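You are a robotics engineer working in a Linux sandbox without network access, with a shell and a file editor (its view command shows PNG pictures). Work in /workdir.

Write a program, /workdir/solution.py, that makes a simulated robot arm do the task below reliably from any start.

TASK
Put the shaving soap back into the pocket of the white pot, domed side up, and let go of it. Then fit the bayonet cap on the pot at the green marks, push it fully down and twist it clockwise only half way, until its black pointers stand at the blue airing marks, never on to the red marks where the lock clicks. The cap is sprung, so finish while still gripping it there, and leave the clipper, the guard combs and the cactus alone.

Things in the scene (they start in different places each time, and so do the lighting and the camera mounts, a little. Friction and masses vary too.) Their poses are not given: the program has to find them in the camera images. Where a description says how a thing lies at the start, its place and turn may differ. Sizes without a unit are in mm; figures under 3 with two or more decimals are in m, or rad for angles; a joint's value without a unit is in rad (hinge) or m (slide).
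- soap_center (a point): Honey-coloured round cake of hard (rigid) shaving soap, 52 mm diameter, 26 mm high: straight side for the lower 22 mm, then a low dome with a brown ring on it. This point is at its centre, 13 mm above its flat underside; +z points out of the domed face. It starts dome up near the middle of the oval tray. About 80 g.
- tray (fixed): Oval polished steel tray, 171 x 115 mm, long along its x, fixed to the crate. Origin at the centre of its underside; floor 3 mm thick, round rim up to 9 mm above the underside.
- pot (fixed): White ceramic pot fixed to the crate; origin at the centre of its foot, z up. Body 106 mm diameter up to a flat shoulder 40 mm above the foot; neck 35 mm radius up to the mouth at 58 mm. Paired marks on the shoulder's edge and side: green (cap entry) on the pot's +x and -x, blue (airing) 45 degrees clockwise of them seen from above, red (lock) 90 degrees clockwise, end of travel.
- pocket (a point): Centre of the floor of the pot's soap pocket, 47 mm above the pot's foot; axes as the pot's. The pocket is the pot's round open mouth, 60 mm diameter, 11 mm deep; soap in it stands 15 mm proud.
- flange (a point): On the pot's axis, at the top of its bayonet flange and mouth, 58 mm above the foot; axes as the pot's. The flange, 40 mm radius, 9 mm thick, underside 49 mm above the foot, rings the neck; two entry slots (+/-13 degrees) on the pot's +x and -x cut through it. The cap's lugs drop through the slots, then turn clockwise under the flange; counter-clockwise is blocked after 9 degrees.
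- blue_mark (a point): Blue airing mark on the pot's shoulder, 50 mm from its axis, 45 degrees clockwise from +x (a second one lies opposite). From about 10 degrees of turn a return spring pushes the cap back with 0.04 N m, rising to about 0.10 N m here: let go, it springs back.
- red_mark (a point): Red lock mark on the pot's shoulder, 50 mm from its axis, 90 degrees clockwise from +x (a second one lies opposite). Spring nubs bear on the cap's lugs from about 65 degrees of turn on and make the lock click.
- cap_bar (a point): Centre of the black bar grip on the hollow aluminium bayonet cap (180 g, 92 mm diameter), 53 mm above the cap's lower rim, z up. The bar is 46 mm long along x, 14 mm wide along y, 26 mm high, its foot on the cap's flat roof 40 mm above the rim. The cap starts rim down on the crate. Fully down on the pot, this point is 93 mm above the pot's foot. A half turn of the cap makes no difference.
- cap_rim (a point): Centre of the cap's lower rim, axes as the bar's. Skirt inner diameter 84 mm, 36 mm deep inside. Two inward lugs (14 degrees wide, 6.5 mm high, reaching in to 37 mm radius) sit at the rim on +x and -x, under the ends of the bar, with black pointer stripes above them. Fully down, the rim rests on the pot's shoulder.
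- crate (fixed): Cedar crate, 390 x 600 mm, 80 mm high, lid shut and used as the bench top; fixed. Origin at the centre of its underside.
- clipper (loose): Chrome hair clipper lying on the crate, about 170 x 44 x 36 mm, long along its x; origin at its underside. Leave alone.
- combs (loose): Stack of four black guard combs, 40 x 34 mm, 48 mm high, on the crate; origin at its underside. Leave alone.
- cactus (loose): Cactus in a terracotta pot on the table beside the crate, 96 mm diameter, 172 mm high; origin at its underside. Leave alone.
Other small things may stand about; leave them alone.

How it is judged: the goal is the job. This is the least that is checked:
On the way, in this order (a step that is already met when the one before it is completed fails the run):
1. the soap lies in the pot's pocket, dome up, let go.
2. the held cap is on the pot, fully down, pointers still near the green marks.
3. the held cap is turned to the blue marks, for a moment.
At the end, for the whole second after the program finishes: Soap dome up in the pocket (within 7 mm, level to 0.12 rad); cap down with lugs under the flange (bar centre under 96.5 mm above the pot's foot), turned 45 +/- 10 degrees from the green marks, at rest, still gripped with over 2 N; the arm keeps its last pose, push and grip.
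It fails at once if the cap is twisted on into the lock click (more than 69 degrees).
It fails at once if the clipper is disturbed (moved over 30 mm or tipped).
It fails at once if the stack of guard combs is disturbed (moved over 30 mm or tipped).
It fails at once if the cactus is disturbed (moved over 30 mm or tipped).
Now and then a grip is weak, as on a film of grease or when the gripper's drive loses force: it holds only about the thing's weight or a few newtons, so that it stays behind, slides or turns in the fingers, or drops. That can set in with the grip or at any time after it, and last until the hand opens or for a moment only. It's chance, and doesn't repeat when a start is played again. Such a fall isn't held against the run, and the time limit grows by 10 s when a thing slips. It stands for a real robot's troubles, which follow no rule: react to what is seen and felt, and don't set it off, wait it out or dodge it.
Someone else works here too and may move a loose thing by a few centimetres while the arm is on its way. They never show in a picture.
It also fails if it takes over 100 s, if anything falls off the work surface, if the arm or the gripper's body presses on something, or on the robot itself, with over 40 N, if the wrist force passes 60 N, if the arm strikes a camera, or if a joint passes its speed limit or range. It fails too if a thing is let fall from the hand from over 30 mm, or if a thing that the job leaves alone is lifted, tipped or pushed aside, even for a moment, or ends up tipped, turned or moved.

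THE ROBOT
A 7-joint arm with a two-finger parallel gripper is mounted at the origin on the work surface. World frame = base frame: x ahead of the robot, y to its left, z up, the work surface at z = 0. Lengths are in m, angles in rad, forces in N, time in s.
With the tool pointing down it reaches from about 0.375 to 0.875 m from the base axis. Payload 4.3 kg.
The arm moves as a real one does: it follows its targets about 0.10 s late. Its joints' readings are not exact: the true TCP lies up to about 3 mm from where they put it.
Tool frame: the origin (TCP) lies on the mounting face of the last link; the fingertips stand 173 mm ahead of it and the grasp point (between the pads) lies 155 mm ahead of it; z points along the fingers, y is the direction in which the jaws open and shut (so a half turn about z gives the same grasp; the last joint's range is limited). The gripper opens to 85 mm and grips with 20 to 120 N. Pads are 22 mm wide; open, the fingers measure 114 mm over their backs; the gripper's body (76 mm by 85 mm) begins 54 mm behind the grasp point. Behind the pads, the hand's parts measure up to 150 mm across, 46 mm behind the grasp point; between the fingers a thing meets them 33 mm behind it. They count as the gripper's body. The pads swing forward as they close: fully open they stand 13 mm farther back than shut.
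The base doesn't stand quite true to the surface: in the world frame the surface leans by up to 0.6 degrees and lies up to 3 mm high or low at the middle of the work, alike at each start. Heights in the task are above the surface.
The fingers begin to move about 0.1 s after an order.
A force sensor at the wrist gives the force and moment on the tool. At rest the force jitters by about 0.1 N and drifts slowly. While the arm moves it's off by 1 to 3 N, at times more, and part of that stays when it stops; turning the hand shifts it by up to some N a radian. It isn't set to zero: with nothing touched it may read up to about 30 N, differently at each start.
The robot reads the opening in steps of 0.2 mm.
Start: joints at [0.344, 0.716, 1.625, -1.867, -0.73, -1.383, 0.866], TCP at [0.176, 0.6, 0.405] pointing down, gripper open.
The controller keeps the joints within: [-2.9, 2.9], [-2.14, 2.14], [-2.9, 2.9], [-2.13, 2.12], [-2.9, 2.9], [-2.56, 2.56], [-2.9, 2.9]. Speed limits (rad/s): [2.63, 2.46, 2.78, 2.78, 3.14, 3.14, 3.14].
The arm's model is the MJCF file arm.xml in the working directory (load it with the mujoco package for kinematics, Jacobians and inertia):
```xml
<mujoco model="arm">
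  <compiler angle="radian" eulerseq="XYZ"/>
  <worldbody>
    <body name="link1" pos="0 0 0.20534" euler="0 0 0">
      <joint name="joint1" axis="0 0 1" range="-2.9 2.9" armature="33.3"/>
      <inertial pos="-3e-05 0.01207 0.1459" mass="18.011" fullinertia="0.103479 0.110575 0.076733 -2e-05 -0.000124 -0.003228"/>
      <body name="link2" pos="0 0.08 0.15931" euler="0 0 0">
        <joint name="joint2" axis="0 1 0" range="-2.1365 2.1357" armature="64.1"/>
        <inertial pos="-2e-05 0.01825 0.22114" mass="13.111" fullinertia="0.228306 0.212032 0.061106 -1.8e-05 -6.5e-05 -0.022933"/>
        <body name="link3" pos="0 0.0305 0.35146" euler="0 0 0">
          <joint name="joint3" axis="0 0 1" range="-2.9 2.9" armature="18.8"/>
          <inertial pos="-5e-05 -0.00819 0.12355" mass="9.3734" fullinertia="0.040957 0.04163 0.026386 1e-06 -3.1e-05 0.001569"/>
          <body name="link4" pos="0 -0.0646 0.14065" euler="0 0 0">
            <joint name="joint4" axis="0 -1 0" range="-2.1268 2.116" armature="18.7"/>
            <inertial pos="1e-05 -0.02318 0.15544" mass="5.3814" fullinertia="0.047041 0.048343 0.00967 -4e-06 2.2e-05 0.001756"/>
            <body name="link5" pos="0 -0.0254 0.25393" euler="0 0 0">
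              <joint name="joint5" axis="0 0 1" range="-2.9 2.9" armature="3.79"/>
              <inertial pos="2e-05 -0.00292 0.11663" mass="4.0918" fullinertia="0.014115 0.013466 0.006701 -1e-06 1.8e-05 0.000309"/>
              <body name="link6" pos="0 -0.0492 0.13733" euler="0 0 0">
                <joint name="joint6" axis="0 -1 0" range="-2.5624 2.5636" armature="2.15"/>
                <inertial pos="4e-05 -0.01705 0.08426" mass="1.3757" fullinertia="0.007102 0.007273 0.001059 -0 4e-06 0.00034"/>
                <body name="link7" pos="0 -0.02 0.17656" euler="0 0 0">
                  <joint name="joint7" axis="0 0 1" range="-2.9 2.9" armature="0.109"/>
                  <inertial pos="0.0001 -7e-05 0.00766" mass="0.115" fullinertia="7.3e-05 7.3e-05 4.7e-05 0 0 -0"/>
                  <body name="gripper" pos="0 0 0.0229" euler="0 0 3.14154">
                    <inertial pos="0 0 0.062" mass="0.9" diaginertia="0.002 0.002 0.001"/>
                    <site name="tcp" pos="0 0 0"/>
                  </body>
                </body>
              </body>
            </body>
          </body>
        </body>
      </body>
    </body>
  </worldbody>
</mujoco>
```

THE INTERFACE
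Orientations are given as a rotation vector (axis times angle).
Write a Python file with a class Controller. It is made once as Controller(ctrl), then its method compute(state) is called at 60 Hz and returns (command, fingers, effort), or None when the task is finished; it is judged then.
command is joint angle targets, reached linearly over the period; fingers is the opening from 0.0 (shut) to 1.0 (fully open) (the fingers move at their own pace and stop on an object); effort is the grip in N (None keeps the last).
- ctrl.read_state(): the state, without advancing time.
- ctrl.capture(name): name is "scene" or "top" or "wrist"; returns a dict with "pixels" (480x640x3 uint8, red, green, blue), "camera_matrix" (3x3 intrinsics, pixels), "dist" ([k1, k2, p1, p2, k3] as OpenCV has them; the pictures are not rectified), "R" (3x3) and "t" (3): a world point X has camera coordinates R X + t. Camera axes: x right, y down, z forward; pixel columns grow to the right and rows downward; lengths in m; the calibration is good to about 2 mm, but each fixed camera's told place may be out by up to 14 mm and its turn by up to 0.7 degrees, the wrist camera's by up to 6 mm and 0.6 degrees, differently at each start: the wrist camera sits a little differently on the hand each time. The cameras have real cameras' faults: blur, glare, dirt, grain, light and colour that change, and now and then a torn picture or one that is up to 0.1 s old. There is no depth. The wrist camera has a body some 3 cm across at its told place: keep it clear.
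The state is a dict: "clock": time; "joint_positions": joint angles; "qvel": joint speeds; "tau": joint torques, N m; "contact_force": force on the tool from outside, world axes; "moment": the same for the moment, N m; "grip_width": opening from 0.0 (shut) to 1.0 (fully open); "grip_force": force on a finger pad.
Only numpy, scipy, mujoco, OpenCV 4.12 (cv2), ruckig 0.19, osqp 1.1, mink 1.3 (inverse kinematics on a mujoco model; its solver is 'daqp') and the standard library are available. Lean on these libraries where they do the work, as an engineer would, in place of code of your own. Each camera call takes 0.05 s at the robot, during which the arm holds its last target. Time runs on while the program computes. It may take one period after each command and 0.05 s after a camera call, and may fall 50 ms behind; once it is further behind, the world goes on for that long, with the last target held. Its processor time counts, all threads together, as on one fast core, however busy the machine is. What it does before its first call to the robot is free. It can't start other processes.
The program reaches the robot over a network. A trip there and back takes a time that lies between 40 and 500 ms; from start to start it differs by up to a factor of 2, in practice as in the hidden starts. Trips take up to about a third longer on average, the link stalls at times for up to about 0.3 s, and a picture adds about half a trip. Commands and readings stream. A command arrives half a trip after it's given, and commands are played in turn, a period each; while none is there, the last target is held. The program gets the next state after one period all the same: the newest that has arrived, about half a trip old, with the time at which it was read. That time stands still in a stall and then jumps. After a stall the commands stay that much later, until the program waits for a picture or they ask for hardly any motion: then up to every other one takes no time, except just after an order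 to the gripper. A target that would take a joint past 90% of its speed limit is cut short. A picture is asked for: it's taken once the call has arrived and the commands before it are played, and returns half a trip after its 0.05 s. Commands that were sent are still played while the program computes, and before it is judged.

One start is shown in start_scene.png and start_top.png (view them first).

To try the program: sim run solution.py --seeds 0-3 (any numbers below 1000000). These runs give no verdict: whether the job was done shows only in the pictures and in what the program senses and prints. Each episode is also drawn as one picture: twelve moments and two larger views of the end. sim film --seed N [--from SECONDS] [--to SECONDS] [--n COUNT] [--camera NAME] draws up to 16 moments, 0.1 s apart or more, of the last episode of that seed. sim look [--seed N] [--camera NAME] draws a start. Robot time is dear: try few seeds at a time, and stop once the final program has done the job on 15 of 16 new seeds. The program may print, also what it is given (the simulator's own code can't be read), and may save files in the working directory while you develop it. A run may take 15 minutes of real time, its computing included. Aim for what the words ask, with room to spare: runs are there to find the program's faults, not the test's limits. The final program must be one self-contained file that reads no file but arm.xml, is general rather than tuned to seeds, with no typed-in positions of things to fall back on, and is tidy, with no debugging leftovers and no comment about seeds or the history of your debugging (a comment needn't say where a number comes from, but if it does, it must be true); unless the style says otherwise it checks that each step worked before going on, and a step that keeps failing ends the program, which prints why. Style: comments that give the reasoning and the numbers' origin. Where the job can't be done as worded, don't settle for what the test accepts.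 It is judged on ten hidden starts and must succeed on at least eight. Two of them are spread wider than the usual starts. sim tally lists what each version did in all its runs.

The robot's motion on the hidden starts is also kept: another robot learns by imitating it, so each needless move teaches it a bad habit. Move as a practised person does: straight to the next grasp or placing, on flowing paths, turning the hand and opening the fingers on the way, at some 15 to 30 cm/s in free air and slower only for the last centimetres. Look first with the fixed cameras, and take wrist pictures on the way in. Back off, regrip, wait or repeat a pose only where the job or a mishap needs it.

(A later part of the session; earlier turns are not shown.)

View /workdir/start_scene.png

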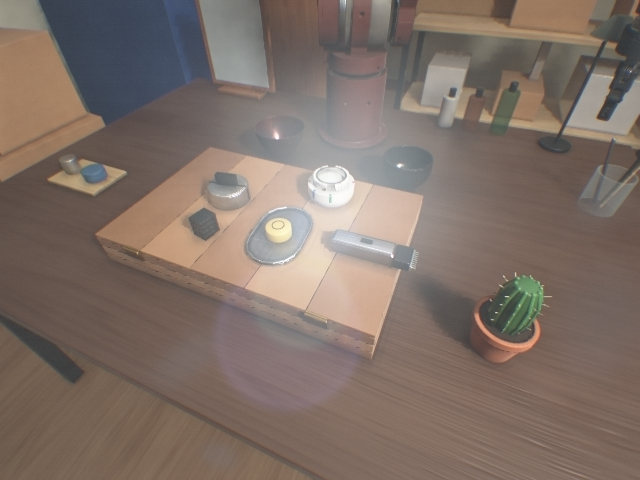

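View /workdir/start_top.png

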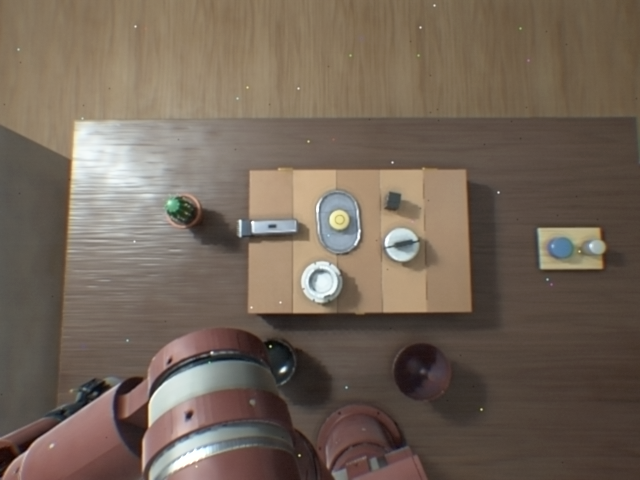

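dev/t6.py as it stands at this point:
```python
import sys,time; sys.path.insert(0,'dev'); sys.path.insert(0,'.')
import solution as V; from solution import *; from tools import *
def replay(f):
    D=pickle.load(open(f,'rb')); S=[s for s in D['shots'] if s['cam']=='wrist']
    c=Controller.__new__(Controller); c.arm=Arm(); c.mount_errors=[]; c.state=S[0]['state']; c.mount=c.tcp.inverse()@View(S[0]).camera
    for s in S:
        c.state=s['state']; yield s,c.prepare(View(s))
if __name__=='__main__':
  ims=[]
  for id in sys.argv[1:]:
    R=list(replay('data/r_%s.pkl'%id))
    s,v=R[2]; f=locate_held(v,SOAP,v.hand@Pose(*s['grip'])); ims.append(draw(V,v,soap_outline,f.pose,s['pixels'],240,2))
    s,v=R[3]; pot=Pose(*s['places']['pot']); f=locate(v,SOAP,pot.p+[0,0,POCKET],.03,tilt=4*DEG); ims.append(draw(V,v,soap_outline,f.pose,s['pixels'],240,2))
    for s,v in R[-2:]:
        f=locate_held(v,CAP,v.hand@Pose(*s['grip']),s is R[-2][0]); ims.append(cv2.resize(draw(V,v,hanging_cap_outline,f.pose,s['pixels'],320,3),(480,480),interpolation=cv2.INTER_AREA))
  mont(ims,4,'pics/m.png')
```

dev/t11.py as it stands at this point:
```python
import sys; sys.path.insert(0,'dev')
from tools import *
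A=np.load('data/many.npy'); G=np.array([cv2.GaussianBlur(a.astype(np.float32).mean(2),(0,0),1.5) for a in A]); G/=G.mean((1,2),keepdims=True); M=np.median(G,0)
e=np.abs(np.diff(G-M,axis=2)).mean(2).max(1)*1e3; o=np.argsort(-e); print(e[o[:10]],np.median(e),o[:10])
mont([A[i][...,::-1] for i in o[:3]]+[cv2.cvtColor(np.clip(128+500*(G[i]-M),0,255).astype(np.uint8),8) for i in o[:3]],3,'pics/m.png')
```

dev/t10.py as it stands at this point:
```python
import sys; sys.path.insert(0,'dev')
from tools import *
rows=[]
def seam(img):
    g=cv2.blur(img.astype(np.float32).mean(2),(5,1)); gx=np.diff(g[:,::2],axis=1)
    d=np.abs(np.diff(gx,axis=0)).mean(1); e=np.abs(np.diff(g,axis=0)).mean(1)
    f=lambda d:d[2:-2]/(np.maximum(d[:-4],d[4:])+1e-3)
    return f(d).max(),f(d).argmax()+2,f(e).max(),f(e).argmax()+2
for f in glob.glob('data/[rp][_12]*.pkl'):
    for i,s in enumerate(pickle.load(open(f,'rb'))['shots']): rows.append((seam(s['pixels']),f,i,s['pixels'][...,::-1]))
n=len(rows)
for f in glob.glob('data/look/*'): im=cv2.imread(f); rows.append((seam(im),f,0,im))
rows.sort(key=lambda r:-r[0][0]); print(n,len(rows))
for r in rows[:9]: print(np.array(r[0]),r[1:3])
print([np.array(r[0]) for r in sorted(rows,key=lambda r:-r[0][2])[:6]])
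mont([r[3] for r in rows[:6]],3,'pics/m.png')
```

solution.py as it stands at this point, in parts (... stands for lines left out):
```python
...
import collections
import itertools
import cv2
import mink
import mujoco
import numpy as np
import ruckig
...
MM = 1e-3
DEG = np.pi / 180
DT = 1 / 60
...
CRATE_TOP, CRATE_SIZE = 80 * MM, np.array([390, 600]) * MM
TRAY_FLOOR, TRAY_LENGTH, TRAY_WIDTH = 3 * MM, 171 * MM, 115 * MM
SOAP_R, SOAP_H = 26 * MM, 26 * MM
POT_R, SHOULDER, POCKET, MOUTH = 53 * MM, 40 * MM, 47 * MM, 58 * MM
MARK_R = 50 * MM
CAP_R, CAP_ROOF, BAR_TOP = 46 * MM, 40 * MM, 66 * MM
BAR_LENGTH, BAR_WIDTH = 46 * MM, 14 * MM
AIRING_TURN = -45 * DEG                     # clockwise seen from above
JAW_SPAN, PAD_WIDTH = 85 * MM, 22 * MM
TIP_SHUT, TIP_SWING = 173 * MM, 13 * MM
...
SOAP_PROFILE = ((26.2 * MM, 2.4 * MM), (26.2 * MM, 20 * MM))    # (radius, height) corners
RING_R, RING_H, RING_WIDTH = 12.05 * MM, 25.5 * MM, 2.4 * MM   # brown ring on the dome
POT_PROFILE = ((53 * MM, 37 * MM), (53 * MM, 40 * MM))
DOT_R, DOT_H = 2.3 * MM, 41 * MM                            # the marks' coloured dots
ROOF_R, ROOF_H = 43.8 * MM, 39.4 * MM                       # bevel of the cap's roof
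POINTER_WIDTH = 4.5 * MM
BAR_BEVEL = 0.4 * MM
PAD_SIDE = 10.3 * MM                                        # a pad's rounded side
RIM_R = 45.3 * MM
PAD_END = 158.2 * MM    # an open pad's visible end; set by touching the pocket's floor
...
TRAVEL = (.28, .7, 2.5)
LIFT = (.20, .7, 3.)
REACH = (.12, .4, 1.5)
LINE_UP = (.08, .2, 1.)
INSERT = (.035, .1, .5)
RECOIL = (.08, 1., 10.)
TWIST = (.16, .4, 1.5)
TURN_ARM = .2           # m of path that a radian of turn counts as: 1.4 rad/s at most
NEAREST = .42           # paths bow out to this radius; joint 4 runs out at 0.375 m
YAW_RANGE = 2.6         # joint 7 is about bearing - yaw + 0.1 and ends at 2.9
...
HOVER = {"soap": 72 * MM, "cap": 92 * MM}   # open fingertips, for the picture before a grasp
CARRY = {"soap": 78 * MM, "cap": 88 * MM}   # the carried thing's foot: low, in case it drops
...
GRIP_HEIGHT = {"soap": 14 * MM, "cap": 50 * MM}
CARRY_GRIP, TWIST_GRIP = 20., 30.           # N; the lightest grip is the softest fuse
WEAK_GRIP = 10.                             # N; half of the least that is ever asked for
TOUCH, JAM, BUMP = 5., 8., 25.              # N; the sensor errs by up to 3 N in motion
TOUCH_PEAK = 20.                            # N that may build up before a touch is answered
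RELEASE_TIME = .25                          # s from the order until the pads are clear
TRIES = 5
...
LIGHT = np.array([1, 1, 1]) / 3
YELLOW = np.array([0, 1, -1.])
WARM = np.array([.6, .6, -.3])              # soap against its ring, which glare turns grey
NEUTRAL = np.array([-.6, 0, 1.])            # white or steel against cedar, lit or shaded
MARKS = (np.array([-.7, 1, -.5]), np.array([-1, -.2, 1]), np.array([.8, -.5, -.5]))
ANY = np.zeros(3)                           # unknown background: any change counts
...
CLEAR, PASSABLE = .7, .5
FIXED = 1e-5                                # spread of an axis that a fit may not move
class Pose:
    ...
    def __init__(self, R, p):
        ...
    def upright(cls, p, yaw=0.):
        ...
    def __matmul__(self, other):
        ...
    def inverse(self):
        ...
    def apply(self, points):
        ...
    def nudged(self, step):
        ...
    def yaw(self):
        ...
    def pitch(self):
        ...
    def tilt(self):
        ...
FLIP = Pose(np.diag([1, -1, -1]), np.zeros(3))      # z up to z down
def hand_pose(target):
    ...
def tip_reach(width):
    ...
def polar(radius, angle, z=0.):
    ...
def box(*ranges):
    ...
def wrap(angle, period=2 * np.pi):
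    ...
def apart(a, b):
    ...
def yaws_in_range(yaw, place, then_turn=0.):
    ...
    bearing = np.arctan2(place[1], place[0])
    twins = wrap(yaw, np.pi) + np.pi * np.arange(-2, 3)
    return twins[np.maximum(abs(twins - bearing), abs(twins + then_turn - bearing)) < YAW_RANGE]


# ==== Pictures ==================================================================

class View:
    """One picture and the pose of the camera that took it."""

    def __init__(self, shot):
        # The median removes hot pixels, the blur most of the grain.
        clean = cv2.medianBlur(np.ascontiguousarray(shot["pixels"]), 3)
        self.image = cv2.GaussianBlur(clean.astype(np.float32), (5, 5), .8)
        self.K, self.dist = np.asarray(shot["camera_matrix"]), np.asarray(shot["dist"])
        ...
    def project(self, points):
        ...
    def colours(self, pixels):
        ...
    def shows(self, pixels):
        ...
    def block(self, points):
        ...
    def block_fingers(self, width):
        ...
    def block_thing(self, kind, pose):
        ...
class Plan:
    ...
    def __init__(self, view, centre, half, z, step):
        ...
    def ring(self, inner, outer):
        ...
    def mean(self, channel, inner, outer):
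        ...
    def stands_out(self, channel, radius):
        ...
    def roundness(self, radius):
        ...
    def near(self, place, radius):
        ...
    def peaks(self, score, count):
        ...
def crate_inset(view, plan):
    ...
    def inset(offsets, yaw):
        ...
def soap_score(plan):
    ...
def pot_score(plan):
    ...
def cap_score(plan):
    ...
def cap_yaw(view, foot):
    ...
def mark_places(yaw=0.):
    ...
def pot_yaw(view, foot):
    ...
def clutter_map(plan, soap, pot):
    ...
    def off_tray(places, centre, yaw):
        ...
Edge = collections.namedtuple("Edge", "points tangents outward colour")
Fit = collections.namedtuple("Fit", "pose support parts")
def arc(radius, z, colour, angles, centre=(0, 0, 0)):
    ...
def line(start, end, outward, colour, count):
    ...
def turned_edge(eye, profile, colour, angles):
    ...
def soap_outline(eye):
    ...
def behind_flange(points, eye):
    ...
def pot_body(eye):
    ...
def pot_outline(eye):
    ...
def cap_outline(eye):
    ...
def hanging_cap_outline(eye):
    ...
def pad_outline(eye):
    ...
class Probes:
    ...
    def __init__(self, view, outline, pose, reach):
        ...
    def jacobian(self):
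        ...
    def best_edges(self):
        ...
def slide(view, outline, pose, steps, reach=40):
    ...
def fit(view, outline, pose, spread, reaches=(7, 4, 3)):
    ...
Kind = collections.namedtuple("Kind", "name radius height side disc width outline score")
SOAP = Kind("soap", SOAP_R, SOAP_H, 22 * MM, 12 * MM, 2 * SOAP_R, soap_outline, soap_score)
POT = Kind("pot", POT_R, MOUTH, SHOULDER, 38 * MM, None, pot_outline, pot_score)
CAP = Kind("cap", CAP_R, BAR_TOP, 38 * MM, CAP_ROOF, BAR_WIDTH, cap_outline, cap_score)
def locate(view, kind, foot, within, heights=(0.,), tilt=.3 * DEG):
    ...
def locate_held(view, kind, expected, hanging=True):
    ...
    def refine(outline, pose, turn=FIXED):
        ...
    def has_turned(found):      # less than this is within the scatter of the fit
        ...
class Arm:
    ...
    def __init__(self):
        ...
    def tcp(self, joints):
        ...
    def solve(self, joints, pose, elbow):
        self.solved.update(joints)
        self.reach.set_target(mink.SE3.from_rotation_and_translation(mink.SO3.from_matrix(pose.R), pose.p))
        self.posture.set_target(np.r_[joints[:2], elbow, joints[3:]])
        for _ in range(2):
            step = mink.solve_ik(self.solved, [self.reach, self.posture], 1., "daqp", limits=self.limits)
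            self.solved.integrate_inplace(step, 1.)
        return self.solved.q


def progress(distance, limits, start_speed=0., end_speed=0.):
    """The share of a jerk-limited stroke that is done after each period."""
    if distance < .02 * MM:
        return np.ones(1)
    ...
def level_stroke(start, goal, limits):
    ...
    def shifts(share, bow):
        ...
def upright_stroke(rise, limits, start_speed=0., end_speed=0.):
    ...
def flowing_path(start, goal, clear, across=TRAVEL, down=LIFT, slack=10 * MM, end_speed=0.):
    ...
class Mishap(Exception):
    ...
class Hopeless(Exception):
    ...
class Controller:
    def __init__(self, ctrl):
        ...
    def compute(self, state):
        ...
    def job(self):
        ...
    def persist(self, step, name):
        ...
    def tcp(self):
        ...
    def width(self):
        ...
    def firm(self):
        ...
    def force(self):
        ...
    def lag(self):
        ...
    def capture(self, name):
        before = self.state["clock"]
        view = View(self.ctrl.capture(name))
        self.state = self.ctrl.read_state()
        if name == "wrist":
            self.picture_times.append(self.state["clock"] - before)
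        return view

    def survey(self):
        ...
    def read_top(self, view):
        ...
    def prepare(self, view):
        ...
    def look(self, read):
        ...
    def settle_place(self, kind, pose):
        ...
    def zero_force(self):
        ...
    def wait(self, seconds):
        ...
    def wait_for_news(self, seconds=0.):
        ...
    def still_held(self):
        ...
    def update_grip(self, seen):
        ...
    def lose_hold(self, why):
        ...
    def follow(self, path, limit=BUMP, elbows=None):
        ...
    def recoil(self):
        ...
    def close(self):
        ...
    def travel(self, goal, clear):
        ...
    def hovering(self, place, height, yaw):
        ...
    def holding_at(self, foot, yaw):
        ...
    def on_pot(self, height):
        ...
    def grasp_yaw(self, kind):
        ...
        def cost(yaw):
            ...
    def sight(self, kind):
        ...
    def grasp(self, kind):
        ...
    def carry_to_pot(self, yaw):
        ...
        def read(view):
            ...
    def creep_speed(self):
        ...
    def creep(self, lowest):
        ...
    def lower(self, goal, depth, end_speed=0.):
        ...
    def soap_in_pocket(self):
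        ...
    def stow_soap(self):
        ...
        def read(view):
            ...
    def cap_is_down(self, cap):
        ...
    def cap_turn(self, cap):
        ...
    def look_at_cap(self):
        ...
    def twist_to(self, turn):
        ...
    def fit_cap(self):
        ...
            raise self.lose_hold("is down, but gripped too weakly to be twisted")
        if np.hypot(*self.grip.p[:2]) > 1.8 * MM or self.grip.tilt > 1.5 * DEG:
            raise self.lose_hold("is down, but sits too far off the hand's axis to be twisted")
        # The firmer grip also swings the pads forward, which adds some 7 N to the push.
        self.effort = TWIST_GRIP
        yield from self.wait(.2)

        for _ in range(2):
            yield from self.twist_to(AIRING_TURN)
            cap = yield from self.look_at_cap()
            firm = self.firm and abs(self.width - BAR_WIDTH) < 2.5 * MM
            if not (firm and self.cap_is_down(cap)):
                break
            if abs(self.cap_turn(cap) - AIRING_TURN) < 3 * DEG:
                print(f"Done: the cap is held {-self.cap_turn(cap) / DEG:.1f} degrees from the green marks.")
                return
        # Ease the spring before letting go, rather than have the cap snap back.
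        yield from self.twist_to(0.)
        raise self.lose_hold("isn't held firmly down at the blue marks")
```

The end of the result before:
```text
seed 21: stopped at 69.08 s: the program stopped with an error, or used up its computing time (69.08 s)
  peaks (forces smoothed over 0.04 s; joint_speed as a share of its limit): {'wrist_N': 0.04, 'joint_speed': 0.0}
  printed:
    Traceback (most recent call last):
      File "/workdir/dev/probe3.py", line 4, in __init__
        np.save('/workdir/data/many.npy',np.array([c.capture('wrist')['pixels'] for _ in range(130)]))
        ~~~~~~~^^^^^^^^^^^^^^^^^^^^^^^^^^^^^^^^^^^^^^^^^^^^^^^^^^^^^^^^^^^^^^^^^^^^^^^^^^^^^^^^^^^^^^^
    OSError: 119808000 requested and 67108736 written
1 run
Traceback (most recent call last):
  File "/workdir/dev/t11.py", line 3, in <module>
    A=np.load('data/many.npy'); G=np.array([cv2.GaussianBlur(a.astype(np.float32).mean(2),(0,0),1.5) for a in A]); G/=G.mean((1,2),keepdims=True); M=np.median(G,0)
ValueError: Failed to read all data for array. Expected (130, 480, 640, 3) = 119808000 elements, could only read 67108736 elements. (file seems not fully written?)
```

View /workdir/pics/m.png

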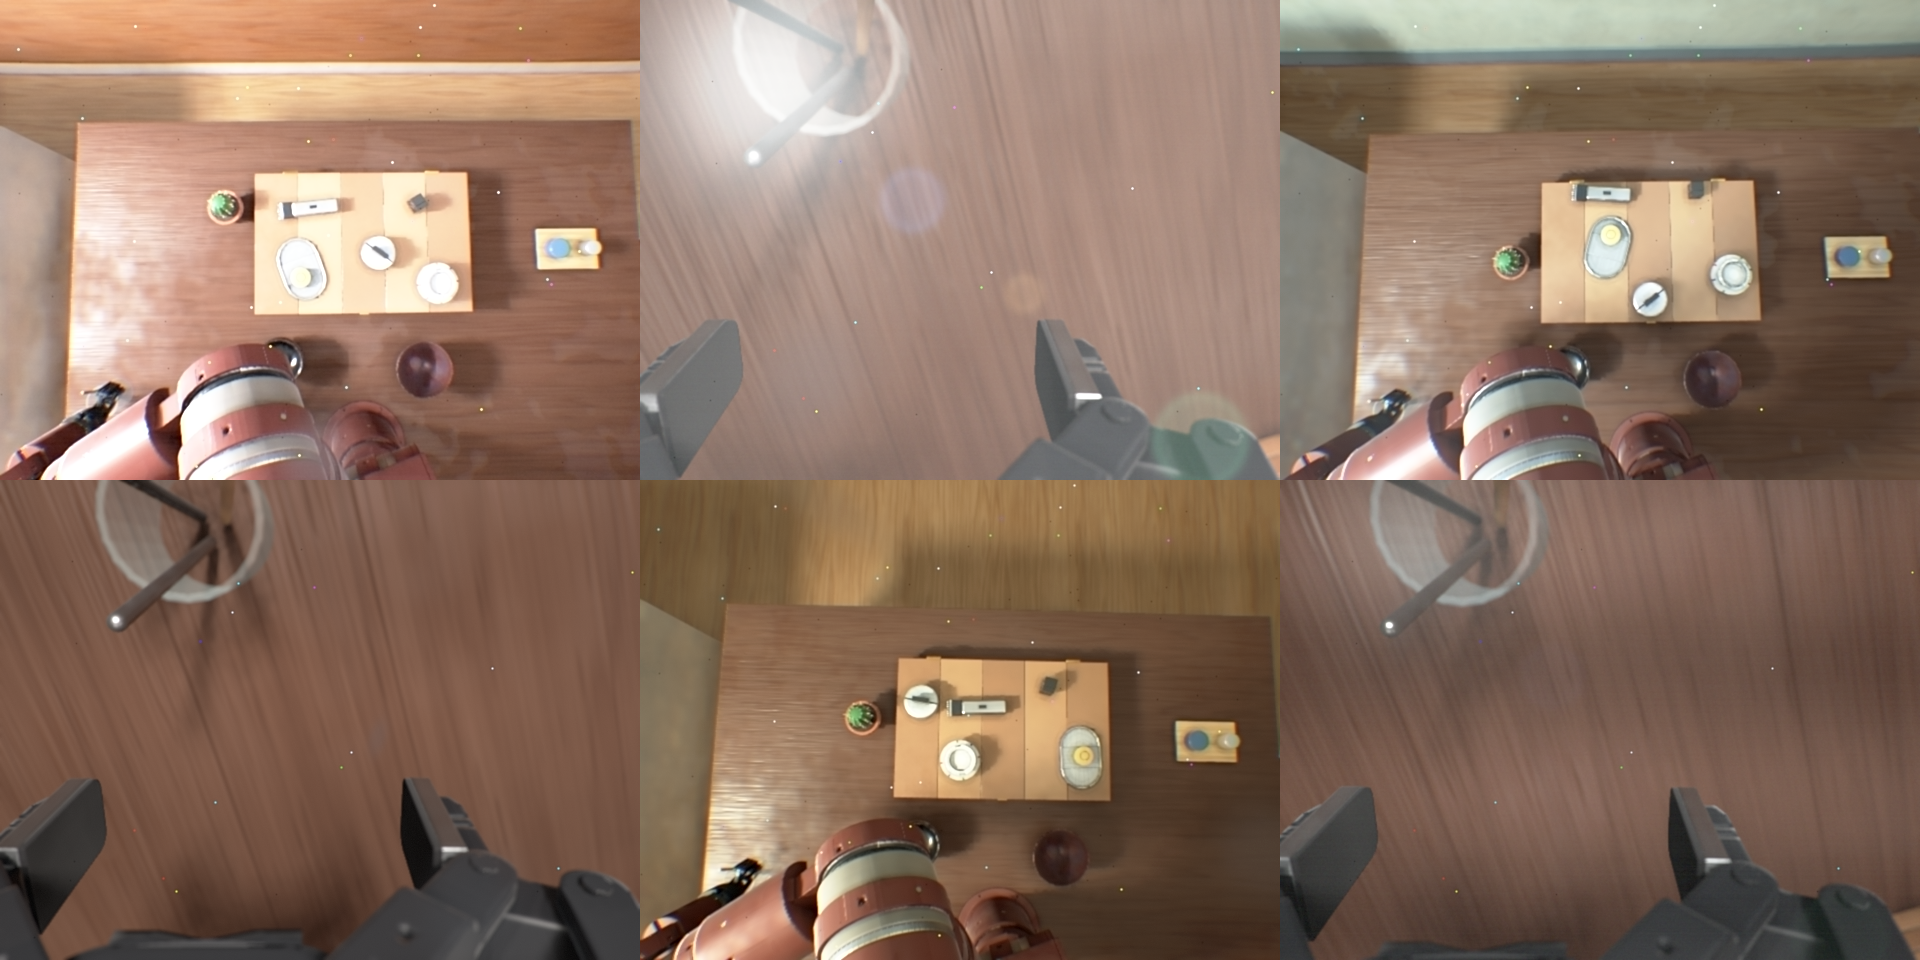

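```bash
cd /workdir; sed -i "s#A=np.load('data/many.npy')#A=np.fromfile('data/many.npy',np.uint8,72*921600,offset=128).reshape(72,480,640,3)#" dev/t11.py; python dev/t11.py
```

View /workdir/pics/m.png

```text
[0.74 0.73 0.73 0.72 0.72 0.71 0.7  0.7  0.7  0.7 ] 0.649554 [18 63 12  1 62 36  9 28 40 57]
```

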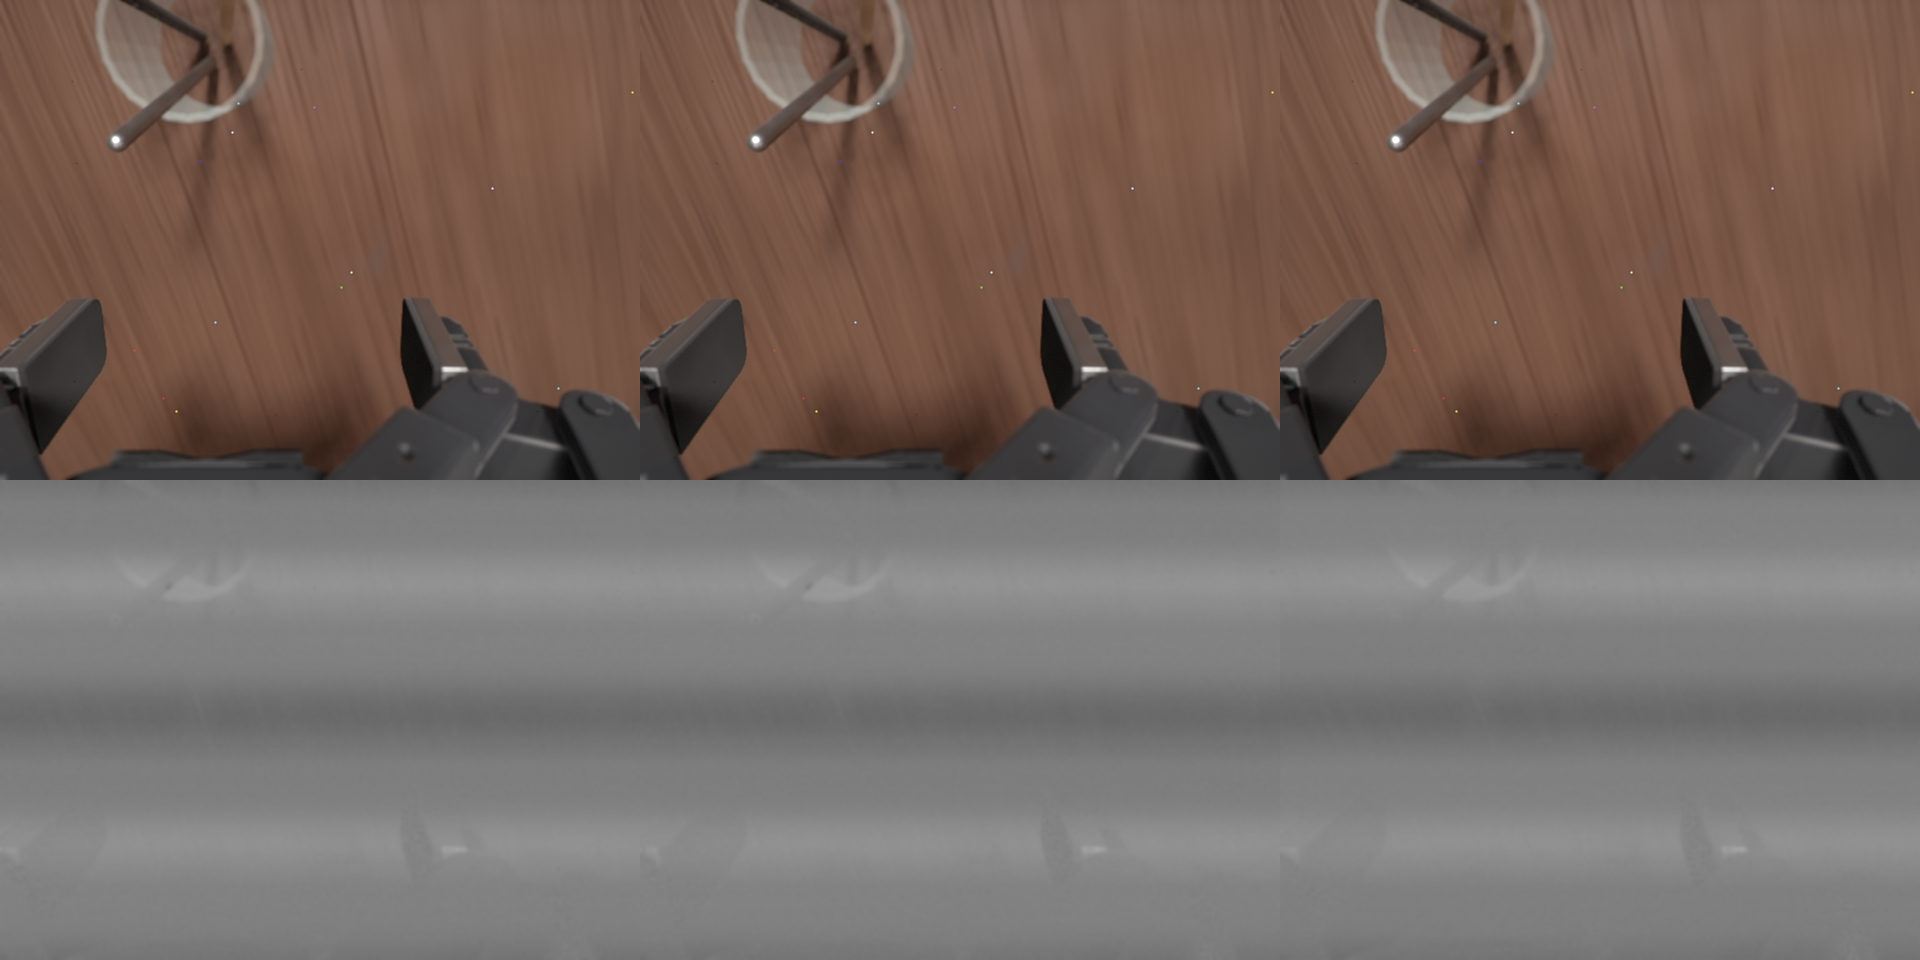

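```bash
cd /workdir; rm data/many.npy; python - <<'E'
s=open('/workdir/solution.py').read()
def rep(a,b):
    global s
    assert a in s,a
    s=s.replace(a,b)
rep('''class View:
''','''def is_torn(pixels):
    """At a tear, upright edges break off between two rows. Whole pictures score under 1.8."""
    grey = cv2.blur(cv2.cvtColor(pixels, cv2.COLOR_RGB2GRAY).astype(np.float32), (5, 1))
    breaks = abs(np.diff(np.diff(grey[:, ::2], axis=1), axis=0)).mean(1)
    return (breaks[2:-2] / (np.maximum(breaks[:-4], breaks[4:]) + .05)).max() > 2.1


class View:
''')
rep('''        before = self.state["clock"]
        view = View(self.ctrl.capture(name))
        self.state = self.ctrl.read_state()
        if name == "wrist":
            self.picture_times.append(self.state["clock"] - before)
        return view
''','''        for _ in range(2):
            before = self.state["clock"]
            shot = self.ctrl.capture(name)
            self.state = self.ctrl.read_state()
            if name == "wrist":
                self.picture_times.append(self.state["clock"] - before)
            if not is_torn(shot["pixels"]):
                break
        return View(shot)
''')
open('/workdir/solution.py','w').write(s)
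E
python - <<'E'
import sys; sys.path.insert(0,'dev')
from t6 import *
rng=np.random.default_rng(0); fp=tp=n=0
for f in glob.glob('data/r_*.pkl'):
    for s in pickle.load(open(f,'rb'))['shots']:
        p=s['pixels']; o=p.copy(); r=int(rng.uniform(120,380)); o[r:]=np.roll(o[r:],int(rng.uniform(6,25)),1); n+=1; fp+=is_torn(p); tp+=is_torn(o)
print(n,fp,tp); t=time.time(); is_torn(p); print(time.time()-t, sum(is_torn(cv2.imread(f)[...,::-1].copy()) for f in glob.glob('data/look/*')))
for f in sorted(glob.glob('data/r_*')):
    R=list(replay(f))
    for i,(s,v) in enumerate(R[1:],1):
        if not s['held'] and apart(s['target'],s['places']['cap'][1])<.002: print(f,i,s['target'][2].round(3),round(locate(v,CAP,np.r_[s['places']['cap'][1][:2],.083],.08).support,2))
E
sed -n '/^# ==== The job/,$p' solution.py
```

```text
62 0 62
0.0028946399688720703 0
data/r_203925.pkl 6 0.393 0.9
data/r_227027.pkl 7 0.334 0.88
data/r_227027.pkl 11 0.391 0.31
data/r_234055.pkl 6 0.392 0.54
data/r_234055.pkl 9 0.392 0.33
data/r_263067.pkl 4 0.335 0.82
# ==== The job ===================================================================

class Mishap(Exception):
    """A step went wrong, and may be tried again from where the arm now is."""


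class Hopeless(Exception):
    """The job can't be finished."""


class Controller:
    def __init__(self, ctrl):
        self.ctrl, self.arm = ctrl, Arm()
        self.state = ctrl.read_state()
        self.joints = np.array(self.state["joint_positions"])
        tcp = self.arm.tcp(self.joints)
        self.target = np.r_[tcp.p, tcp.yaw, 0.]
        self.elbow = self.joints[2]
        self.opening, self.effort = JAW_SPAN, CARRY_GRIP
        self.rest_force = np.array(self.state["contact_force"])
        self.picture_times = []
        self.mount = None               # the wrist camera's told pose in the tool frame
        self.mount_errors = []          # what each picture of the open pads says about it
        self.top = self.clutter = None
        self.crate = CRATE_TOP
        self.places = {}                # name -> the best known pose of the thing's foot
        self.exact = set()              # names of those that the wrist camera has measured
        self.strayed = set()            # things that have slipped or fallen, to lie anyhow
        self.held = self.grip = None    # what is in the hand, and its pose in the tool frame
        self.jammed = False             # the last lowering met something early
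        self.steps = self.job()

    def compute(self, state):
        self.state = state
        try:
            next(self.steps)
        except StopIteration:
            return None
        self.joints = self.arm.solve(self.joints, hand_pose(self.target), self.elbow)
        return self.joints, self.opening / JAW_SPAN, self.effort

    def job(self):
        try:
            self.survey()
            yield from self.persist(self.stow_soap, "putting the soap in the pocket")
            yield from self.persist(self.fit_cap, "fitting the cap")
        except Hopeless as reason:
            print(f"Stopped: {reason}.")

    def persist(self, step, name):
        for _ in range(TRIES):
            try:
                return (yield from step())
            except Mishap as mishap:
                print(f"{self.state['clock']:.1f} s, {name}: {mishap}.")
            if not self.held and self.width < JAW_SPAN - MM:
                self.opening = JAW_SPAN
                yield from self.wait(RELEASE_TIME)
        raise Hopeless(f"{name} failed {TRIES} times")

    # ---- Senses ----

    @property
    def tcp(self):
        return self.arm.tcp(self.state["joint_positions"])

    @property
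    def width(self):
        return self.state["grip_width"] * JAW_SPAN

    @property
    def firm(self):
        return self.state["grip_force"] > WEAK_GRIP

    @property
    def force(self):
        return np.asarray(self.state["contact_force"]) - self.rest_force

    @property
    def lag(self):
        """Seconds from a command to the reading of its effect: a trip, and 0.1 for the servo.

        A picture takes 0.05 s and one and a half trips.
        """
        return (np.median(self.picture_times) - .05) / 1.5 + .1

    def capture(self, name):
        for _ in range(2):
            before = self.state["clock"]
            shot = self.ctrl.capture(name)
            self.state = self.ctrl.read_state()
            if name == "wrist":
                self.picture_times.append(self.state["clock"] - before)
            if not is_torn(shot["pixels"]):
                break
        return View(shot)

    def survey(self):
        """Rough places from the top camera, and the wrist camera's seat, before moving."""
        # A torn picture is worth taking again. A doubtful find is still tried: the wrist camera checks it.
        for _ in range(3):
            margin = self.read_top(self.capture("top"))
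            if margin > 1.5:
                break
        if margin <= 1:
            raise Hopeless("the top camera doesn't show the soap, the pot and the cap")
        view = self.capture("wrist")
        self.mount = self.tcp.inverse() @ view.camera
        self.prepare(view)

    def read_top(self, view):
        """Find the three things on the crate. Returns the least ratio of a find to its runner-up."""
        plan = self.top = Plan(view, (.58, 0.), (.32, .5), CRATE_TOP + SHOULDER, 2.5 * MM)
        inset = crate_inset(view, plan)
        free, margins = inset > 20 * MM, []
        # At the start there is steel all round the soap, and the tray keeps it off the crate's edge.
        steel = plan.mean(plan.grey, SOAP_R + 5 * MM, SOAP_R + 20 * MM) - np.median(plan.grey[free])
        in_tray = steel.clip(0) * (inset > 35 * MM)
        # The pot last: the tray and the cap are pale and round as well.
        for kind, z, where in ((SOAP, TRAY_FLOOR, in_tray), (CAP, 0, 1), (POT, 0, 1)):
            (place, score), (_, rival) = plan.peaks(kind.score(plan) * where * free, 2)
            margins.append(score / (rival + 1e-9))
            free &= ~plan.near(place, 80 * MM)
            self.places[kind.name] = Pose.upright([*place, CRATE_TOP + z])
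        cap = self.places["cap"].p
        self.places["cap"] = Pose.upright(cap, cap_yaw(view, cap))
        self.clutter = clutter_map(plan, self.places["soap"].p[:2], self.places["pot"].p[:2])
        return min(margins)

    def prepare(self, view):
        """Put a wrist view's camera where it really sits, and mask the fingers.

        The told seat is out by up to 6 mm. Shifting the camera until the pads appear
        where they are also cancels its turn error at about the depth of a grasp.
        """
        view.hand = view.camera @ self.mount.inverse()
        if self.width > JAW_SPAN - .3 * MM:
            shifts = np.arange(-7, 8) * MM
            pose = slide(view, pad_outline, view.hand, box(shifts, shifts, shifts[1::2], [0], [0], [0]))
            pads = fit(view, pad_outline, pose, [5 * MM] * 3 + [FIXED] * 3)
            if pads.support > CLEAR and min(pads.parts.values()) > .4:
                self.mount_errors.append((view.hand.inverse() @ pads.pose).p)
        if self.mount_errors:
            view.camera.p -= view.hand.R @ np.median(self.mount_errors, axis=0)
        view.block_fingers(self.width)
        return view

    def look(self, read):
        """Wrist pictures, until `read` finds all it looks for. Returns the hand's pose and its fits.

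        One picture is enough unless it is torn or glaring.
        """
        yield from self.wait(.2)        # the arm trails by 0.1 s, and a picture may be as old
        tries = []
        for _ in range(3):
            view = self.prepare(self.capture("wrist"))
            fits = read(view)
            tries.append((min(found.support for found in fits), view.hand, fits))
            if tries[-1][0] > CLEAR or (self.held and not self.still_held()):
                break
            yield
        return max(tries, key=lambda entry: entry[0])[1:]

    def settle_place(self, kind, pose):
        """Record a wrist measurement. The top camera's error is much the same for all things,
        so the first one of a thing also corrects those not yet measured, unless it is so
        large that the thing must have been moved."""
        error = (pose.p - self.places[kind.name].p) * [1, 1, 0]
        if kind.name not in self.exact and (kind is POT or np.linalg.norm(error) < 22 * MM):
            for name in self.places.keys() - self.exact:
                self.places[name].p += error
        self.exact.add(kind.name)
        self.places[kind.name] = pose

    def zero_force(self):
        self.rest_force = np.array(self.state["contact_force"])

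    # ---- Moves ----

    def wait(self, seconds):
        for _ in range(round(seconds / DT)):
            yield

    def wait_for_news(self, seconds=0.):
        """Hold until the readings show the last command's effect, and `seconds` more."""
        until = self.state["clock"] + self.lag + seconds
        while self.state["clock"] < until:
            yield

    def still_held(self):
        """While the fingers are on the thing, keep track of where it is."""
        if self.width < self.held.width - 6 * MM:
            return False
        self.places[self.held.name] = self.tcp @ self.grip
        return True

    def update_grip(self, seen):
        """Without a slip the grasp and the picture are about equally exact, so average them."""
        change = self.grip.inverse() @ seen
        if np.linalg.norm(change.p) < 2.5 * MM and change.tilt < DEG:
            seen = self.grip.nudged([*change.p / 2, 0, 0, change.yaw / 2])
        self.grip = seen

    def lose_hold(self, why):
        name = self.held.name
        self.strayed.add(name)
        self.held, self.jammed = None, False
        return Mishap(f"the {name} {why}")

    def follow(self, path, limit=BUMP, elbows=None):
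        """Play a path; stop if the load is lost, and draw back if the force passes `limit`."""
        news = self.state["clock"] + self.lag + .15     # until then, forces tell of the move before
        for k, target in enumerate(path):
            if self.held and not self.still_held():
                mishap = self.lose_hold("slipped out of the fingers")
                # Brake along the path within 0.3 s.
                for at in k - 1 + np.cumsum(np.linspace(1, 0, 18)):
                    self.target = np.array([np.interp(at, range(len(path)), axis) for axis in path.T])
                    yield
                raise mishap
            if self.state["clock"] > news and np.linalg.norm(self.force) > limit:
                yield from self.recoil()
                raise Mishap("the hand met something")
            self.target = target.copy()
            if elbows is not None:
                self.elbow = elbows[k]
            yield

    def recoil(self):
        """Back to just above where the contact was felt, but never downwards."""
        felt = self.tcp.p
        start, goal = self.target, np.r_[felt[:2], max(felt[2] + 3 * MM, self.target[2]), self.target[3:]]
        self.jammed = self.held is not None
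        for share in progress(np.linalg.norm(goal - start), RECOIL):
            self.target = start + share * (goal - start)
            yield
        yield from self.wait_for_news(.2)

    def close(self):
        """Shut the fingers and wait for the grip to be felt; 20 mm take them some 0.25 s."""
        self.opening = 0.
        latest = self.state["clock"] + self.lag + .6
        yield from self.wait_for_news(.2)
        while not self.firm and self.state["clock"] < latest:
            yield

    def travel(self, goal, clear):
        path = flowing_path(self.target, goal, clear)
        # The arm starts with its elbow out sideways, where it can't reach in close.
        # The first swing brings the elbow upright.
        way = np.cumsum(np.linalg.norm(np.diff(path, axis=0, prepend=[self.target])[:, :3], axis=1))
        yield from self.follow(path, elbows=self.elbow * (1 - way / max(way[-1], .3)))

    def hovering(self, place, height, yaw):
        """The target that puts the open fingertips this high above the crate."""
        return np.r_[place[:2], self.crate + height + tip_reach(JAW_SPAN), yaw, 0.]

    def holding_at(self, foot, yaw):
        """The target that puts the held thing upright at `foot`, with the hand at this yaw."""
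        hanging = hand_pose(np.r_[0, 0, 0, yaw, 0]) @ self.grip
        lean = np.arctan2(hanging.R[:, 2] @ polar(1., yaw), hanging.R[2, 2])
        target = np.r_[0, 0, 0, yaw, -lean]
        target[:3] = foot - hand_pose(target).apply(self.grip.p)
        return target

    def on_pot(self, height):
        return self.places["pot"].p + [0, 0, height]

    def grasp_yaw(self, kind):
        """The yaw to take a thing with: little turning, and room for the fingers."""
        place, now = self.places[kind.name], self.target[3]
        if kind is CAP:
            entries = yaws_in_range(self.places["pot"].yaw, self.places["pot"].p, AIRING_TURN)
            twins = yaws_in_range(place.yaw, place.p, AIRING_TURN if self.cap_is_down(place) else 0.)
            return min(twins, key=lambda y: abs(y - now) + .9 * abs(entries - y).min())
        near = self.top.near(place.p, 85 * MM)
        offsets, clutter = self.top.grid[near] - place.p, self.clutter[near]

        def cost(yaw):
            # The fingers' backs reach 57 mm out; the rest of this strip is a margin.
            strip = (abs(offsets @ polar(1., yaw)) < 25 * MM) & (abs(offsets @ polar(1., yaw + np.pi / 2)) > SOAP_R)
            return clutter[strip].mean() + .08 * abs(yaw - now)

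        bearing = np.arctan2(place.p[1], place.p[0])
        return min((y for y in now + np.arange(-12, 13) * 15 * DEG if abs(y - bearing) < YAW_RANGE), key=cost)

    # ---- Steps ----

    def sight(self, kind):
        """Go above a loose thing with the hand open and find its exact pose."""
        name, lost = kind.name, kind.name in self.strayed
        self.opening = JAW_SPAN
        if lost:
            # It lies on the crate, on the tray's rim or on the pot.
            foot = np.r_[self.places[name].p[:2], self.crate]
            heights = [0, 20 * MM, SHOULDER, MOUTH]
            if apart(foot, self.places["pot"].p) < POT_R:
                heights.reverse()
            search = dict(within=.1, heights=heights, tilt=6 * DEG)
            hover, yaw = POCKET + SOAP_H + kind.height + 10 * MM, self.target[3]
        else:
            foot = np.r_[self.places[name].p[:2], self.crate + (TRAY_FLOOR if kind is SOAP else 0)]
            # The top camera's error, and a push by the other worker.
            search = dict(within=.08)
            hover, yaw = HOVER[name], self.grasp_yaw(kind)
        for higher in (0., .15):        # from higher up the picture takes in more
            goal = self.hovering(foot, hover + higher, yaw)
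            # From afar keep high until over the crate: the cactus may be on the way.
            far = self.target[2] > goal[2] + 40 * MM
            yield from self.travel(goal, goal[2] + (20 * MM if far else -5 * MM))
            _, (found,) = yield from self.look(lambda view: [locate(view, kind, foot, **search)])
            self.zero_force()
            if found.support > PASSABLE:
                break
            search["within"] = .22
        else:
            raise Hopeless(f"the {name} isn't to be seen the right way up on the crate")
        if not self.mount_errors:
            raise Mishap("the pads don't show, so the wrist camera's seat is unknown")
        if kind is SOAP and max(found.parts.get(1, 0), found.parts.get(2, 0)) < .3:
            raise Hopeless("the soap lies dome down, and this program can't turn it over")
        if not self.exact:
            self.crate = found.pose.p[2] - TRAY_FLOOR
        self.settle_place(kind, found.pose)

    def grasp(self, kind):
        """Come down on a sighted thing, narrowing the fingers on the way, and grip it."""
        pose = self.places[kind.name]
        spot = pose.apply(np.array([0, 0, GRIP_HEIGHT[kind.name]]))
        yaw = self.target[3]
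        if kind.name in self.strayed or apart(spot, self.target) > 30 * MM:
            yaw = self.grasp_yaw(kind)
        elif kind is CAP:
            yaw += wrap(pose.yaw - yaw, np.pi)
        goal = np.r_[spot + [0, 0, tip_reach(kind.width)], yaw, 0.]
        self.opening, self.effort = kind.width + 20 * MM, CARRY_GRIP
        clear = pose.p[2] + kind.height + 8 * MM + tip_reach(self.opening)
        yield from self.follow(flowing_path(self.target, goal, clear, LIFT, REACH, 3 * MM), JAM)
        yield from self.close()
        if abs(self.width - kind.width) < 4 * MM and not self.firm:
            # The thing still stands where it did, so a fresh grip on the spot is enough.
            print(f"{self.state['clock']:.1f} s: the grip on the {kind.name} is weak; gripping anew.")
            self.opening = kind.width + 20 * MM
            yield from self.wait(.5)
            yield from self.close()
        self.held = kind
        if abs(self.width - kind.width) > 4 * MM:
            raise self.lose_hold("wasn't caught squarely")
        if not self.firm:
            raise self.lose_hold("is gripped only weakly")
        # Closing has centred the thing between the pads and squared it to them.
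        hand = hand_pose(self.target) @ FLIP
        local = hand.inverse() @ pose
        lean = np.arctan2(local.R[0, 2], local.R[2, 2]) if kind.name in self.strayed else 0.
        self.grip = FLIP @ Pose.upright(local.p * [1, 0, 1]).nudged([0, 0, 0, 0, lean, 0])

    def carry_to_pot(self, yaw):
        """Bring the held thing above the pot; measure both in one picture, so that errors cancel."""
        kind, pot = self.held, self.places["pot"]
        foot = np.r_[pot.p[:2], self.crate]

        def read(view):
            held = locate_held(view, kind, view.hand @ self.grip)
            view.block_thing(kind, held.pose)
            if "pot" in self.exact:     # little of it shows past the cap, so only trim its pose
                spread = [.5 * MM, .5 * MM, .2 * MM, FIXED, FIXED, .4 * DEG]
                return held, fit(view, pot_outline, pot, spread)
            return held, locate(view, POT, foot, .06)

        for back in (0., 50 * MM):      # from further back the held thing hides less of the pot
            goal = self.holding_at(foot + polar(-back, yaw, CARRY[kind.name]), yaw)
            yield from self.travel(goal, goal[2] - 8 * MM)
            hand, (held, seen) = yield from self.look(read)
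            if not self.still_held():
                raise self.lose_hold("slipped out of the fingers")
            if seen.support > PASSABLE:
                break
        else:
            raise Mishap("the pot doesn't show")
        self.zero_force()
        self.settle_place(POT, seen.pose)
        if held.support > PASSABLE:
            self.update_grip(hand.inverse() @ held.pose)
        else:
            self.jammed = True          # unseen, it may have shifted: feel the way in

    def creep_speed(self):
        """As fast as keeps the force under TOUCH_PEAK by the time a touch is answered."""
        stiffness = 30e3 * (.55 / np.hypot(*self.target[:2])) ** 1.5    # N/m; measured at 0.55 m
        return TOUCH_PEAK / (stiffness * self.lag)

    def creep(self, lowest):
        """Go down until a touch is felt; False if there is none by the height `lowest`."""
        clock, stalled = self.state["clock"], 0
        while self.target[2] > lowest and self.force[2] < TOUCH:
            if not self.still_held():
                raise self.lose_hold("slipped out of the fingers")
            stalled = stalled + 1 if self.state["clock"] == clock else 0
            clock = self.state["clock"]
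            if stalled < 3:             # don't push on blind while the link stalls
                self.target[2] -= self.creep_speed() * DT
            yield
        until = self.state["clock"] + self.lag
        while self.force[2] < TOUCH and self.state["clock"] < until:
            yield
        return self.force[2] >= TOUCH

    def lower(self, goal, depth, end_speed=0.):
        """Down to a goal that lies `depth` inside the pot's mouth, lined up before entering."""
        above = goal + [0, 0, depth + 2 * MM, 0, 0]
        # Should it catch, the hand goes on for a lag: no further than the thing can slide in the grip.
        speed = self.creep_speed() if self.jammed else min(INSERT[0], 8 * MM / self.lag)
        clear = min(self.target[2] - 6 * MM, above[2] + 6 * MM)
        path = flowing_path(self.target, above, clear, REACH, LINE_UP, MM, speed)
        if self.jammed:
            yield from self.follow(path, JAM)
            if (yield from self.creep(above[2] - 4 * MM)):
                yield from self.recoil()
                raise Mishap(f"the {self.held.name} catches on the pot's mouth")
            path = self.target + upright_stroke(goal[2] - self.target[2], INSERT, 0., end_speed)
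        else:
            rest = upright_stroke(goal[2] - above[2], (speed, *INSERT[1:]), speed, end_speed)
            path = np.vstack([path, above + rest])
        yield from self.follow(path, JAM)
        self.jammed = False

    def soap_in_pocket(self):
        soap, floor = self.places["soap"], self.on_pot(POCKET)
        # The pocket leaves 4 mm of play, and the soap's side mirrors the pot, which costs some
        # 2 mm of accuracy. Caught on the pocket's wall, the soap would lean by 12 degrees.
        return apart(soap.p, floor) < 6.5 * MM and soap.p[2] < floor[2] + 3.5 * MM and soap.tilt < 6 * DEG

    def stow_soap(self):
        if not self.held:
            yield from self.sight(SOAP)
            if not ("soap" in self.strayed and self.soap_in_pocket()):
                yield from self.grasp(SOAP)
        if self.held:
            place = self.places["pot"].p
            bearing = np.arctan2(place[1], place[0])
            yaw = np.clip(self.target[3], bearing - YAW_RANGE, bearing + YAW_RANGE)
            yield from self.carry_to_pot(yaw)
            # Let go 1.5 mm above the floor: heights are good to about 1 mm, and the arm is stiff.
            goal = self.holding_at(self.on_pot(POCKET + 1.5 * MM), yaw)
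            # If the soap has slid up in the grip, the fingertips would reach the mouth first.
            tips = hand_pose(goal).apply(box((-PAD_WIDTH / 2, PAD_WIDTH / 2), [0], [tip_reach(SOAP.width)]))
            short = max(0., self.on_pot(MOUTH + 2.5 * MM)[2] - tips[:, 2].min())
            goal[2] += short
            yield from self.lower(goal, max(MM, MOUTH - POCKET - 1.5 * MM - short))
            self.held, self.opening = None, JAW_SPAN
            self.strayed.add("soap")
            yield from self.wait(RELEASE_TIME)
            goal = self.hovering(self.on_pot(0), HOVER["cap"], yaw)
            yield from self.travel(goal, goal[2] - 20 * MM)

        # With the hand open the whole pot shows: check the soap and take the pot's pose for the cap.
        def read(view):
            soap = locate(view, SOAP, self.on_pot(POCKET), .03, tilt=4 * DEG)
            view.block_thing(SOAP, soap.pose)
            return soap, locate(view, POT, self.on_pot(0), .03)

        _, (soap, pot) = yield from self.look(read)
        self.zero_force()
        if min(soap.support, pot.support) < PASSABLE:
            raise Mishap("it doesn't show in the pot")
        self.settle_place(SOAP, soap.pose)
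        self.settle_place(POT, Pose.upright(pot.pose.p, pot.pose.yaw))
        if not self.soap_in_pocket():
            raise Mishap("it doesn't lie flat in the pocket")

    def cap_is_down(self, cap):
        """The flange leaves the skirt 2 mm of play, and the lugs have 2.5 mm under it."""
        seat = self.on_pot(SHOULDER)
        return apart(cap.p, seat) < 4 * MM and abs(cap.p[2] - seat[2]) < 3 * MM

    def cap_turn(self, cap):
        """From the green marks; of the half-turn twins, the one around the bayonet's travel."""
        return AIRING_TURN + wrap(cap.yaw - self.places["pot"].yaw - AIRING_TURN, np.pi)

    def look_at_cap(self):
        """Measure the held cap on the pot against the marks beside it."""
        hand, (cap,) = yield from self.look(
            lambda view: [locate_held(view, CAP, view.hand @ self.grip, hanging=False)])
        if cap.support > PASSABLE:
            self.update_grip(hand.inverse() @ cap.pose)
        return hand @ self.grip

    def twist_to(self, turn):
        """Bring the held cap to this turn from the green marks.

        Only joint 7 moves: the big joints stick and slip, which makes the push jump.
        """
        start, change = self.target[3], turn - self.cap_turn(hand_pose(self.target) @ self.grip)
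        for share in progress(TURN_ARM * abs(change), TWIST):
            self.target[3] = start + share * change
            yield

    def fit_cap(self):
        down = False
        if not self.held:
            yield from self.sight(CAP)
            down = self.cap_is_down(self.places["cap"])     # its lugs may be under the flange
            yield from self.grasp(CAP)
        if not down:
            pot = self.places["pot"]
            entry = min(yaws_in_range(pot.yaw, pot.p, AIRING_TURN), key=lambda y: abs(y - self.target[3]))
            yield from self.carry_to_pot(entry)
            entry -= self.cap_turn(hand_pose(self.target) @ self.grip)
            goal = self.holding_at(self.on_pot(SHOULDER + MM), entry)
            yield from self.lower(goal, MOUTH - SHOULDER - MM, self.creep_speed())

        # Push it down. The shoulder is due after 1 mm; a cap that isn't felt by 4 mm slides in the grip.
        if not (yield from self.creep(self.target[2] - 4 * MM)):
            raise self.lose_hold("slides in the fingers instead of taking the push")
        if not self.cap_is_down(self.tcp @ self.grip):
            yield from self.recoil()
            raise Mishap("the cap stops short of the shoulder")
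        self.target[2] = self.tcp.p[2]      # take back what was sent after the touch
        if not self.firm:
            raise self.lose_hold("is down, but gripped too weakly to be twisted")
        if np.hypot(*self.grip.p[:2]) > 1.8 * MM or self.grip.tilt > 1.5 * DEG:
            raise self.lose_hold("is down, but sits too far off the hand's axis to be twisted")
        # The firmer grip also swings the pads forward, which adds some 7 N to the push.
        self.effort = TWIST_GRIP
        yield from self.wait(.2)

        for _ in range(2):
            yield from self.twist_to(AIRING_TURN)
            cap = yield from self.look_at_cap()
            firm = self.firm and abs(self.width - BAR_WIDTH) < 2.5 * MM
            if not (firm and self.cap_is_down(cap)):
                break
            if abs(self.cap_turn(cap) - AIRING_TURN) < 3 * DEG:
                print(f"Done: the cap is held {-self.cap_turn(cap) / DEG:.1f} degrees from the green marks.")
                return
        # Ease the spring before letting go, rather than have the cap snap back.
        yield from self.twist_to(0.)
        raise self.lose_hold("isn't held firmly down at the blue marks")
```

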